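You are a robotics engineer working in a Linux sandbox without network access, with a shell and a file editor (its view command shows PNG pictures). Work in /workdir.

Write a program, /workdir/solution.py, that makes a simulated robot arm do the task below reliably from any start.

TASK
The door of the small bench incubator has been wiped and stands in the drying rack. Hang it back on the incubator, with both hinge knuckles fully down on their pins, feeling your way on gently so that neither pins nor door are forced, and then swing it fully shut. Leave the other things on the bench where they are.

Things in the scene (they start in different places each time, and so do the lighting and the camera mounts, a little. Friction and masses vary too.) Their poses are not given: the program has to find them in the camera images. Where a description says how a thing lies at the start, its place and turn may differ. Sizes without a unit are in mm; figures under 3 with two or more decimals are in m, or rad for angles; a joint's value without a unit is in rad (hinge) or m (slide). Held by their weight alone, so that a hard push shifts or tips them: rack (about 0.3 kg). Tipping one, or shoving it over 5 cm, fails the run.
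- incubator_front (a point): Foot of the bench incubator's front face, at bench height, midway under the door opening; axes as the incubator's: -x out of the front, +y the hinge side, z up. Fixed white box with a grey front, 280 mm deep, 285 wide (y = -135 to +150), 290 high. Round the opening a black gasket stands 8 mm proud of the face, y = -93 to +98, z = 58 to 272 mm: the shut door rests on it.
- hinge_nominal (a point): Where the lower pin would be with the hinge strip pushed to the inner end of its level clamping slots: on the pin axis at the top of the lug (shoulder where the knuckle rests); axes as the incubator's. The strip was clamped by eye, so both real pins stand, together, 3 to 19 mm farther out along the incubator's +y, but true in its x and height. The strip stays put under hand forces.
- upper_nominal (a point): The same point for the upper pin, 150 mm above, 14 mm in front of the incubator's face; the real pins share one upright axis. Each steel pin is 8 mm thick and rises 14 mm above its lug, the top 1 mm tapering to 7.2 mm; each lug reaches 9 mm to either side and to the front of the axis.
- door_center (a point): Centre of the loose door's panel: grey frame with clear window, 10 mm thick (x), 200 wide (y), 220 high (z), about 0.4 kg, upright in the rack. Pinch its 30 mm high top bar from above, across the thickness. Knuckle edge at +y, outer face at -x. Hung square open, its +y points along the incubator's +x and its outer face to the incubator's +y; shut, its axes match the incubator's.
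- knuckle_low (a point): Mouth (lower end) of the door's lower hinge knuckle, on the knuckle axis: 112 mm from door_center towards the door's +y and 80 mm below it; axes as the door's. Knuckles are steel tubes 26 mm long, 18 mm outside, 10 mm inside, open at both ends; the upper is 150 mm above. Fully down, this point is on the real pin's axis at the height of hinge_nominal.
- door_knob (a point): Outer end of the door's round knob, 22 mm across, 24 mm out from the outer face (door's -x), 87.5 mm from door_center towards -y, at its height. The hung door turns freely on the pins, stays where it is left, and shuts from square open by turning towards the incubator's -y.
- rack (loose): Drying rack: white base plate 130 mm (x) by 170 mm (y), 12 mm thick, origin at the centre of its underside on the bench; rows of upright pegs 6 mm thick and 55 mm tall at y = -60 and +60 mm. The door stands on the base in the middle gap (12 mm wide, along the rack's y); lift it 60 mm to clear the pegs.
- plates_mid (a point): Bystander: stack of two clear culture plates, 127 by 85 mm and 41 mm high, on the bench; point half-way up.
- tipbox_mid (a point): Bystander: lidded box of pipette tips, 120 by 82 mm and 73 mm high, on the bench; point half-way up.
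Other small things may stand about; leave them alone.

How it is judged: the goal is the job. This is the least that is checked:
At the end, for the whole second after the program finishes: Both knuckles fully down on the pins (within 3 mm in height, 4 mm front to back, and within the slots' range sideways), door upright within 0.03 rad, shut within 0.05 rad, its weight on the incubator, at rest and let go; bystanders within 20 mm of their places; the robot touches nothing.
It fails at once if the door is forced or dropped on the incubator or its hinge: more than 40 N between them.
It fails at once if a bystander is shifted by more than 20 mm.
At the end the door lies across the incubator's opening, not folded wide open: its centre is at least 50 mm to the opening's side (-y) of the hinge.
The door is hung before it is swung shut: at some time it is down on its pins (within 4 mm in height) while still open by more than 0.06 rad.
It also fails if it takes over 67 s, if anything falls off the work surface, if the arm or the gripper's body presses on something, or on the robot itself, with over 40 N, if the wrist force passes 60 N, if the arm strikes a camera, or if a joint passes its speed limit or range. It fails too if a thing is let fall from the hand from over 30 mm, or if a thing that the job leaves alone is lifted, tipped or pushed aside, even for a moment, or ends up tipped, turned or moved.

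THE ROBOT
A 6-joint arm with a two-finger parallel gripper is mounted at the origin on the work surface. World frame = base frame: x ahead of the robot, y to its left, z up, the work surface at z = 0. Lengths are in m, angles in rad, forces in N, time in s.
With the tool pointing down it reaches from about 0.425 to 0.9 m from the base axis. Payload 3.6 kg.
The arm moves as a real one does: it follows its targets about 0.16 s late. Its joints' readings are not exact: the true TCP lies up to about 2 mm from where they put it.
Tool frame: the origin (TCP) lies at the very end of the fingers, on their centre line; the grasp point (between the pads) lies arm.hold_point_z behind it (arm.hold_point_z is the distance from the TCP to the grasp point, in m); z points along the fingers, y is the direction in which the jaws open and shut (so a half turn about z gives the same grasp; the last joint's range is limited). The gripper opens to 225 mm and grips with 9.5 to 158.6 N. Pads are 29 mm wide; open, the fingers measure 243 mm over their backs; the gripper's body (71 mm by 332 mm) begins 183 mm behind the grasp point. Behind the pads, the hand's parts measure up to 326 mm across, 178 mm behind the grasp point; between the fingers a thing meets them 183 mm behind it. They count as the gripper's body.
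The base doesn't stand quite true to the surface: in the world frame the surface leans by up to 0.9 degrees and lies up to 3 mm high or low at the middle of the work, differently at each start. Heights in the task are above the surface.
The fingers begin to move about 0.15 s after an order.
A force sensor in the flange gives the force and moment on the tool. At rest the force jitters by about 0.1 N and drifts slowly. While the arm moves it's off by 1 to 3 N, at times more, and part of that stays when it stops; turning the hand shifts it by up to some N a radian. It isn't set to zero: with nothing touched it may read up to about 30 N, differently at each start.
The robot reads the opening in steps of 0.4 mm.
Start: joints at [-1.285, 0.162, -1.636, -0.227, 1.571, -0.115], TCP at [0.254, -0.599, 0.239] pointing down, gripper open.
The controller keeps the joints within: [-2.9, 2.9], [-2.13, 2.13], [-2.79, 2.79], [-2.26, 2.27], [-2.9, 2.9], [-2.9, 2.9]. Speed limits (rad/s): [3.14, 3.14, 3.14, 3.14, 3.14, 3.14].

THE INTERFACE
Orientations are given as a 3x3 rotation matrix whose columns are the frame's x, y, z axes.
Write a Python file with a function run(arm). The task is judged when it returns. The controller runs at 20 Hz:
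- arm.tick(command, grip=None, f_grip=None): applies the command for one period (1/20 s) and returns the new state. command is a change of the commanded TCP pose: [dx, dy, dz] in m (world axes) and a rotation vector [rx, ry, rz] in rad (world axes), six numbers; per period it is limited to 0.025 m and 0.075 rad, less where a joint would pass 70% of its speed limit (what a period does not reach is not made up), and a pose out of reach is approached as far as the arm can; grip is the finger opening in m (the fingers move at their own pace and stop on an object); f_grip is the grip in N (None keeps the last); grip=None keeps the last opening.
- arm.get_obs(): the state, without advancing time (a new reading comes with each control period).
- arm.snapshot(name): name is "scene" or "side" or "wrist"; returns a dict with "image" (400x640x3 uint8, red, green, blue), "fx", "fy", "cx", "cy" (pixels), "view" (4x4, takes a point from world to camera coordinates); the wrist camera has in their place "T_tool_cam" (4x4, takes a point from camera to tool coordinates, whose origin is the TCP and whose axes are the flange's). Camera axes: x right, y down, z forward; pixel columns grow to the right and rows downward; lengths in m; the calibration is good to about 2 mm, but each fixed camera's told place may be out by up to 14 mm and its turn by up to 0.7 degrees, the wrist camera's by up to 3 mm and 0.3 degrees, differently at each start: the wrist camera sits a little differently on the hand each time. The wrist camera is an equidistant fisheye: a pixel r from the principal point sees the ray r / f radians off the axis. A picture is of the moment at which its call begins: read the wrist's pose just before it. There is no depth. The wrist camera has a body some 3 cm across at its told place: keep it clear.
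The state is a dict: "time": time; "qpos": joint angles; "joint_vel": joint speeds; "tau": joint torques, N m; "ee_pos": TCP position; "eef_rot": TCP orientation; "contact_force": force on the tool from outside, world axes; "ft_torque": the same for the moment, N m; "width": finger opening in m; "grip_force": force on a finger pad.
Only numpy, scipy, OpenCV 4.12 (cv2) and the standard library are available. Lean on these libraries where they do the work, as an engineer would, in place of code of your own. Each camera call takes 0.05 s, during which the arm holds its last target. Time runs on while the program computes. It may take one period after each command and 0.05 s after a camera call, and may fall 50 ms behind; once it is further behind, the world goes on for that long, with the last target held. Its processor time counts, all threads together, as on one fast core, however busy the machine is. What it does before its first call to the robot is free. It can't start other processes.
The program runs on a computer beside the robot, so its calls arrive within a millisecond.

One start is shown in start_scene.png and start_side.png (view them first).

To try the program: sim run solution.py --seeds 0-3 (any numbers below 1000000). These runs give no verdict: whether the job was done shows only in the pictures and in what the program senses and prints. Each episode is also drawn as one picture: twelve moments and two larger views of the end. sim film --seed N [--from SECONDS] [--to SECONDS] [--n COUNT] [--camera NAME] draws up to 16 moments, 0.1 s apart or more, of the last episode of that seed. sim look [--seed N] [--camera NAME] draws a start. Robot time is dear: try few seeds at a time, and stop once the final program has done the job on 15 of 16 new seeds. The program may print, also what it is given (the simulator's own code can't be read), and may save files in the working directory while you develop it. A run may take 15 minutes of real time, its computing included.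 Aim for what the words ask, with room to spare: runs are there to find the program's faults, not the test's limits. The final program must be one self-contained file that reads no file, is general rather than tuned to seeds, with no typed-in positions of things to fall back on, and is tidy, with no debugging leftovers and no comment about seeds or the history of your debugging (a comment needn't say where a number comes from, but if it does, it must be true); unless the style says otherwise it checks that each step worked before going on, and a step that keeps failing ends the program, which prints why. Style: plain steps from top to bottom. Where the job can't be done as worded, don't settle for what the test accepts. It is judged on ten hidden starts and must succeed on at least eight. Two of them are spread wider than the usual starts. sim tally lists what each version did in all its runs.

View /workdir/start_scene.png

View /workdir/start_side.png

```bash
cd /workdir; ls -la; sim --help; sim run --help; sim look --help; sim film --help; nproc; python3 -c "import cv2,scipy,numpy;print(cv2.__version__,scipy.__version__,numpy.__version__)"
```

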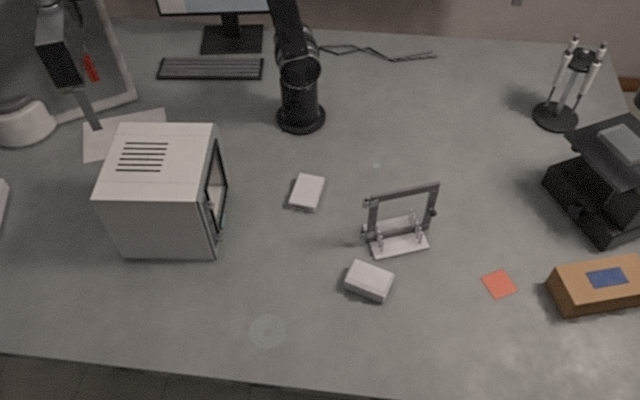

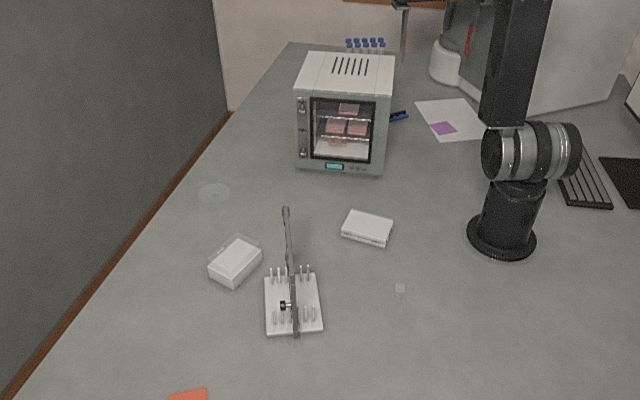

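```text
total 700
drwxr-xr-x  3 agent agent   4096 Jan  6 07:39 .
drwxr-xr-x 23 root  root    4096 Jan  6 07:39 ..
drwxr-xr-x  2 agent agent   4096 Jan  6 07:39 pics
-rw-r--r--  1 agent agent 339707 Jan  1  1970 start_scene.png
-rw-r--r--  1 agent agent 363335 Jan  1  1970 start_side.png
usage: sim [-h] {run,look,film,tally} ...

positional arguments:
  {run,look,film,tally}

options:
  -h, --help            show this help message and exit
usage: sim run [-h] [--seeds SEEDS] [--film] program

positional arguments:
  program

options:
  -h, --help     show this help message and exit
  --seeds SEEDS
  --film
usage: sim look [-h] [--seed SEED] [--camera CAMERA]

options:
  -h, --help       show this help message and exit
  --seed SEED
  --camera CAMERA
usage: sim film [-h] [--seed SEED] [--from START] [--to STOP] [--n N]
                [--camera CAMERA]

options:
  -h, --help       show this help message and exit
  --seed SEED
  --from START
  --to STOP
  --n N
  --camera CAMERA
4
4.12.0 1.16.1 2.3.5
```

```bash
cd /workdir; for s in 0 1 2 3 4 5; do for c in scene side; do sim look --seed $s --camera $c; done; done; sim look --seed 0 --camera wrist; ls pics
```

```text
picture: /workdir/pics/look_1.png
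picture: /workdir/pics/look_2.png
picture: /workdir/pics/look_3.png
picture: /workdir/pics/look_4.png
picture: /workdir/pics/look_5.png
picture: /workdir/pics/look_6.png
picture: /workdir/pics/look_7.png
picture: /workdir/pics/look_8.png
picture: /workdir/pics/look_9.png
picture: /workdir/pics/look_10.png
picture: /workdir/pics/look_11.png
picture: /workdir/pics/look_12.png
picture: /workdir/pics/look_13.png
look_1.png
look_10.png
look_11.png
look_12.png
look_13.png
look_2.png
look_3.png
look_4.png
look_5.png
look_6.png
look_7.png
look_8.png
look_9.png
```

```bash
cd /workdir; python3 -c "
import cv2,numpy as np
I=[cv2.imread(f'pics/look_{i}.png') for i in range(1,14)]
print([i.shape for i in I])
cv2.imwrite('m1.png',np.vstack([np.hstack(I[2*k:2*k+2]) for k in range(3)]))
cv2.imwrite('m2.png',np.vstack([np.hstack(I[2*k:2*k+2]) for k in range(3,6)]))
"
```

View /workdir/m1.png

View /workdir/m2.png

View /workdir/pics/look_13.png

```text
[(400, 640, 3), (400, 640, 3), (400, 640, 3), (400, 640, 3), (400, 640, 3), (400, 640, 3), (400, 640, 3), (400, 640, 3), (400, 640, 3), (400, 640, 3), (400, 640, 3), (400, 640, 3), (400, 640, 3)]
```

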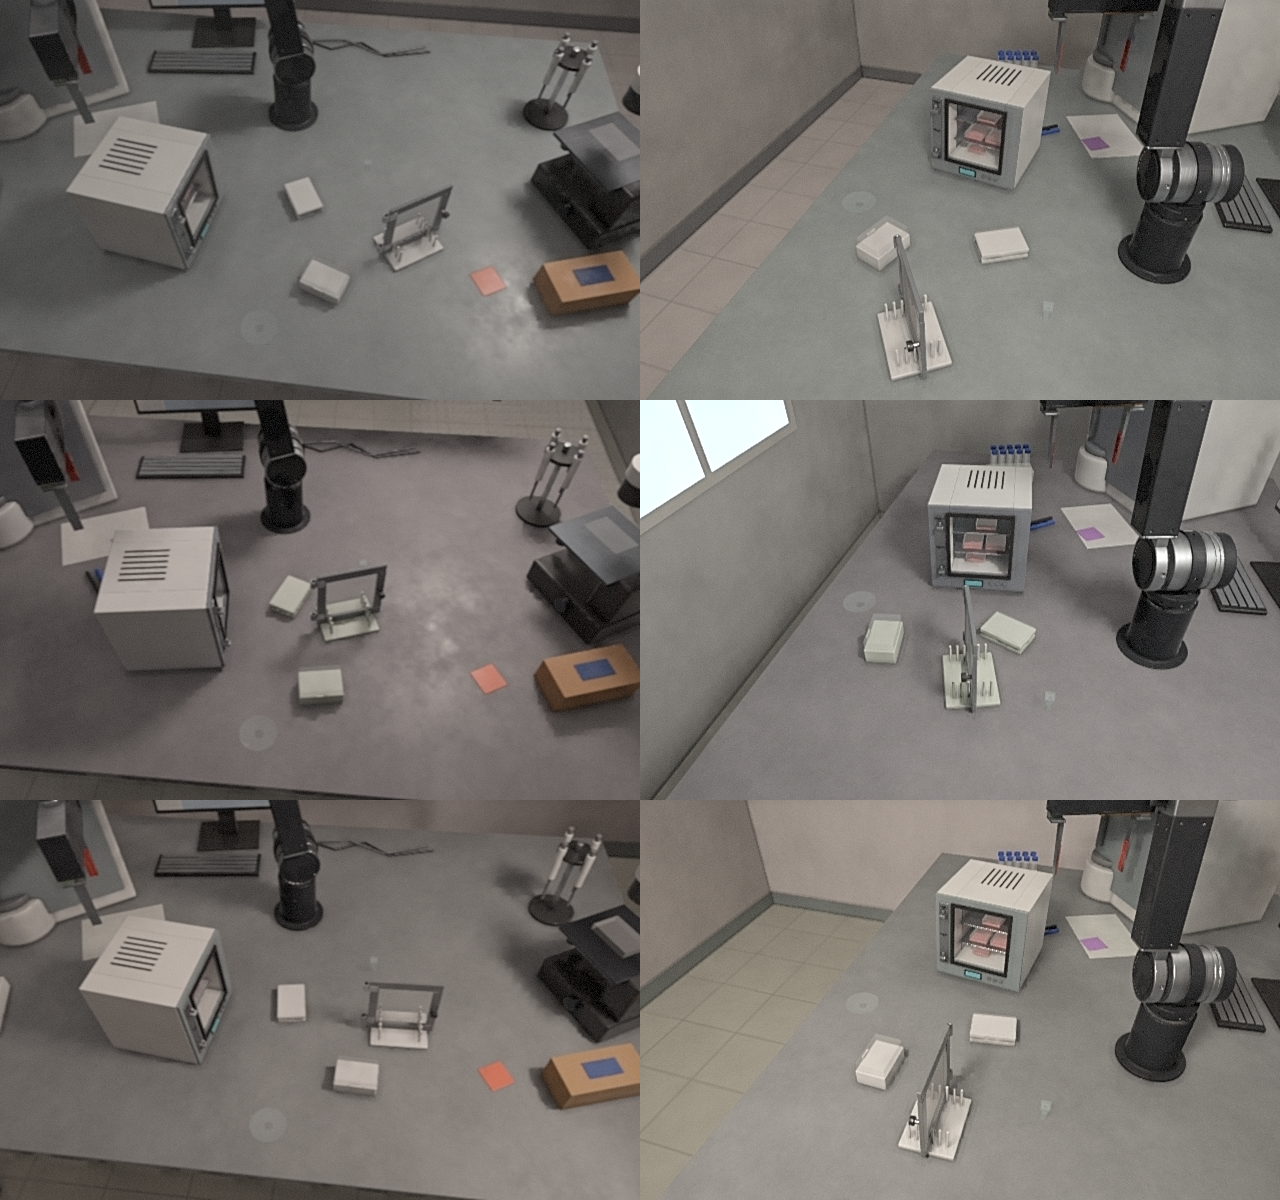

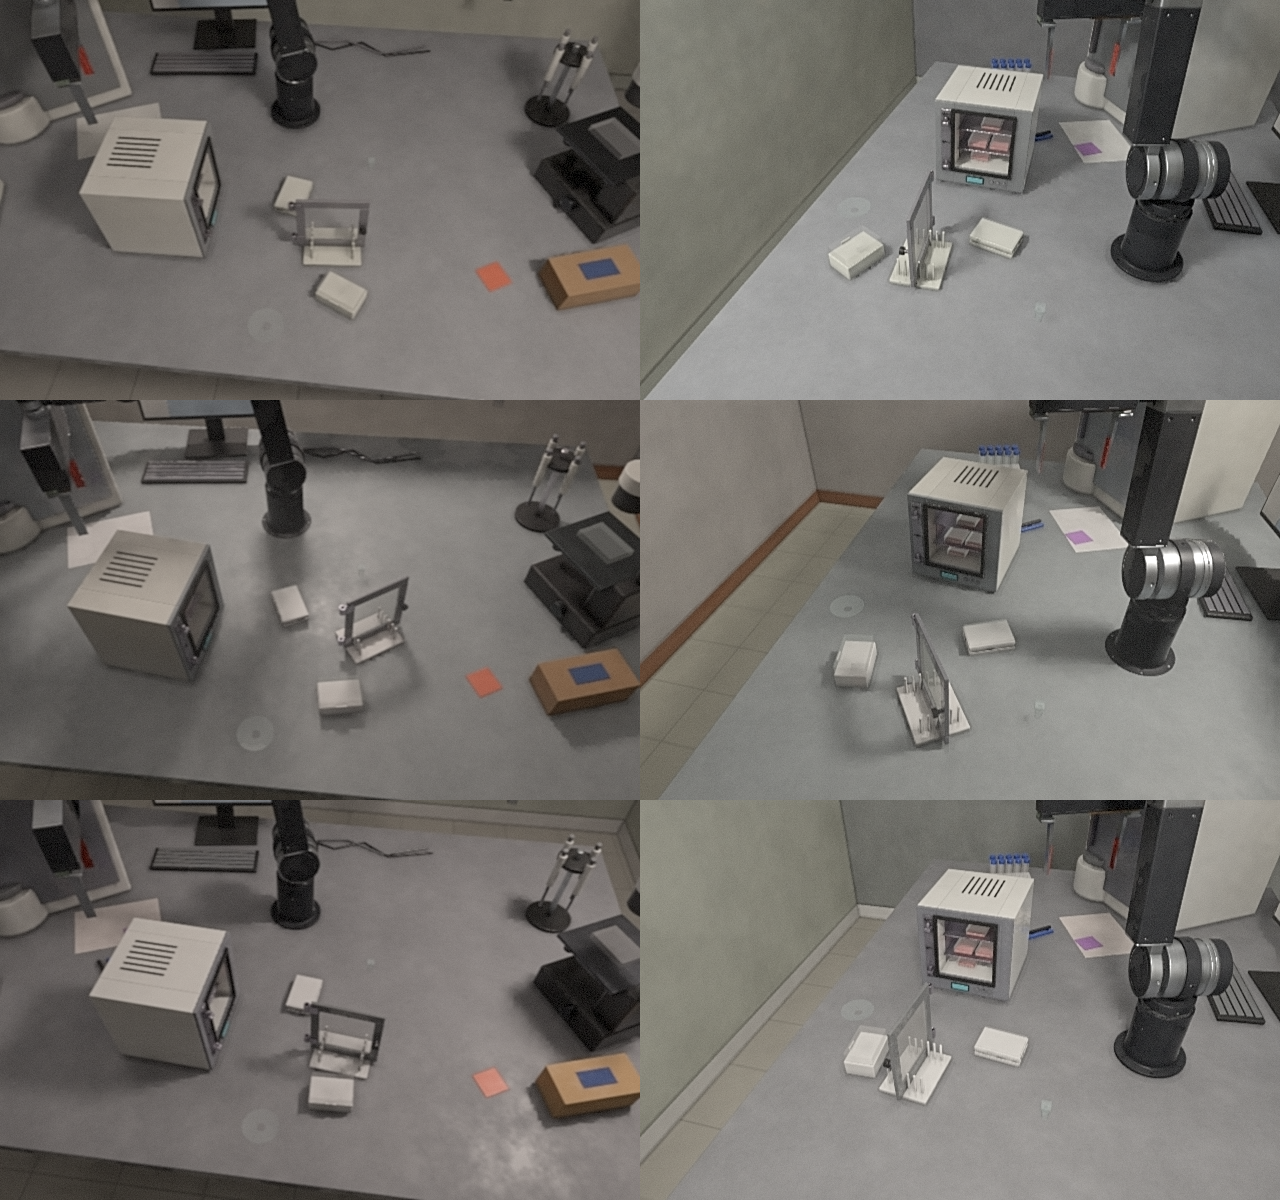

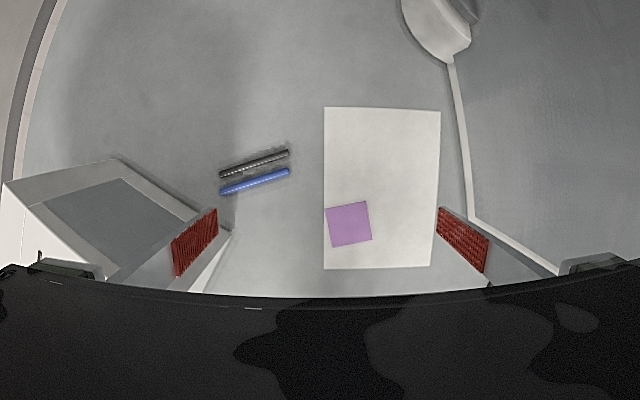

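```bash
cd /workdir; mkdir -p data; cat > probe0.py <<'E'
import numpy as np, pickle, time, os
def run(arm):
    o=arm.get_obs()
    d={n:arm.snapshot(n) for n in ('scene','side','wrist')}
    d['obs']=o
    k=len([f for f in os.listdir('/workdir/data') if f.startswith('s0_')])
    pickle.dump(d,open('/workdir/data/s0_%d_%d.pkl'%(k,int(d['side']['image'].sum())),'wb'))
    np.set_printoptions(precision=4,suppress=True)
    print(arm.hold_point_z,[a for a in dir(arm) if a[0]!='_'])
    print(o)
    for n in ('scene','side','wrist'):
        print(n,{k:v for k,v in d[n].items() if k!='image'})
        if 'view' in d[n]: print(np.linalg.inv(d[n]['view'])[:3,3])
E
time sim run probe0.py --seeds 0-1; ls data pics
```

```text
seed 0: ran (1.45 s)
  peaks (forces smoothed over 0.04 s; joint_speed as a share of its limit): {'wrist_N': 0.3, 'joint_speed': 0.0}
  printed:
    0.0115 ['Unreachable', 'get_obs', 'hold_point_z', 'snapshot', 'tick']
    {'time': 0.0, 'qpos': array([-1.2853,  0.1618, -1.6363, -0.2264,  1.5708, -0.1153]), 'joint_vel': array([ 0.0003, -0.0003, -0.001 ,  0.001 ,  0.0001,  0.0002]), 'tau': array([ -0.162 , -50.641 ,  40.8479, -11.0998,   0.0019,   0.0079]), 'ee_pos': array([ 0.2535, -0.5982,  0.238 ]), 'eef_rot': array([[ 0.3902, -0.9207, -0.0003],
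           [-0.9207, -0.3902,  0.0009],
           [-0.0009, -0.0001, -1.    ]]), 'contact_force': array([ 2.3609,  4.0126, -6.6877]), 'ft_torque': array([ 0.128 , -0.0168,  0.0359]), 'grip_force': 0.0, 'width': 0.224721}
    scene {'fx': 521.511618960683, 'fy': 521.511618960683, 'cx': 316.93849011345526, 'cy': 203.51267674710115, 'view': array([[-0.1123,  0.9935,  0.0198, -0.1006],
           [ 0.791 ,  0.1014, -0.6033, -0.3127],
           [-0.6014, -0.0521, -0.7973,  1.9316],
           [ 0.    ,  0.    ,  0.    ,  1.    ]])}
    [1.3977 0.2323 1.3533]
    side {'fx': 462.48450952943284, 'fy': 462.48450952943284, 'cx': 312.4076991046087, 'cy': 205.90584706660047, 'view': array([[-0.9574, -0.2883,  0.018 ,  0.5307],
           [-0.2   ,  0.6165, -0.7615,  0.1293],
           [ 0.2085, -0.7327, -0.6479,  1.2301],
           [ 0.    ,  0.    ,  0.    ,  1.    ]])}
    [0.2774 0.9745 0.8859]
    wrist {'fx': 309.70691628693146, 'fy': 309.70691628693146, 'cx': 318.7547133389814, 'cy': 195.29756904909362, 'T_tool_cam': array([[-0.002 , -0.9774, -0.2116,  0.0876],
           [ 1.    , -0.0021,  0.0003, -0.0081],
           [-0.0007, -0.2116,  0.9774, -0.2931],
           [ 0.    ,  0.    ,  0.    ,  1.    ]])}
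seed 1: ran (1.45 s)
  peaks (forces smoothed over 0.04 s; joint_speed as a share of its limit): {'wrist_N': 0.28, 'joint_speed': 0.0}
  printed:
    0.0115 ['Unreachable', 'get_obs', 'hold_point_z', 'snapshot', 'tick']
    {'time': 0.0, 'qpos': array([-1.2853,  0.1618, -1.6363, -0.2264,  1.5708, -0.1153]), 'joint_vel': array([-0.0003,  0.0003, -0.0003, -0.0002,  0.0008,  0.0004]), 'tau': array([  0.6388, -50.9382,  40.8017, -11.0724,   0.0902,   0.0181]), 'ee_pos': array([ 0.2535, -0.5982,  0.238 ]), 'eef_rot': array([[ 0.3901, -0.9208, -0.0003],
           [-0.9208, -0.3901,  0.0009],
           [-0.0009, -0.0001, -1.    ]]), 'contact_force': array([ 0.4525, -4.1996, -1.7346]), 'ft_torque': array([0.0148, 0.0062, 0.0025]), 'grip_force': 0.0, 'width': 0.224721}
    scene {'fx': 521.511618960683, 'fy': 521.511618960683, 'cx': 316.93849011345526, 'cy': 203.51267674710115, 'view': array([[-0.0846,  0.9964,  0.0102, -0.1177],
           [ 0.7824,  0.0728, -0.6185, -0.3278],
           [-0.6169, -0.0444, -0.7858,  1.9016],
           [ 0.    ,  0.    ,  0.    ,  1.    ]])}
    [1.4197 0.2256 1.2927]
    side {'fx': 462.48450952943284, 'fy': 462.48450952943284, 'cx': 312.4076991046087, 'cy': 205.90584706660047, 'view': array([[-0.9669, -0.2552, -0.0011,  0.5337],
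           [-0.164 ,  0.6245, -0.7636,  0.1075],
           [ 0.1956, -0.7382, -0.6457,  1.2559],
           [ 0.    ,  0.    ,  0.    ,  1.    ]])}
    [0.2881 0.9961 0.8936]
    wrist {'fx': 309.70691628693146, 'fy': 309.70691628693146, 'cx': 318.7547133389814, 'cy': 195.29756904909362, 'T_tool_cam': array([[-0.002 , -0.9774, -0.2116,  0.0876],
           [ 1.    , -0.0021,  0.0003, -0.0081],
           [-0.0007, -0.2116,  0.9774, -0.2931],
           [ 0.    ,  0.    ,  0.    ,  1.    ]])}
2 run
data:
s0_0_95441450.pkl
s0_1_91994134.pkl

pics:
look_1.png
look_10.png
look_11.png
look_12.png
look_13.png
look_2.png
look_3.png
look_4.png
look_5.png
look_6.png
look_7.png
look_8.png
look_9.png

real	0m2.363s
user	0m0.029s
sys	0m0.010s
```

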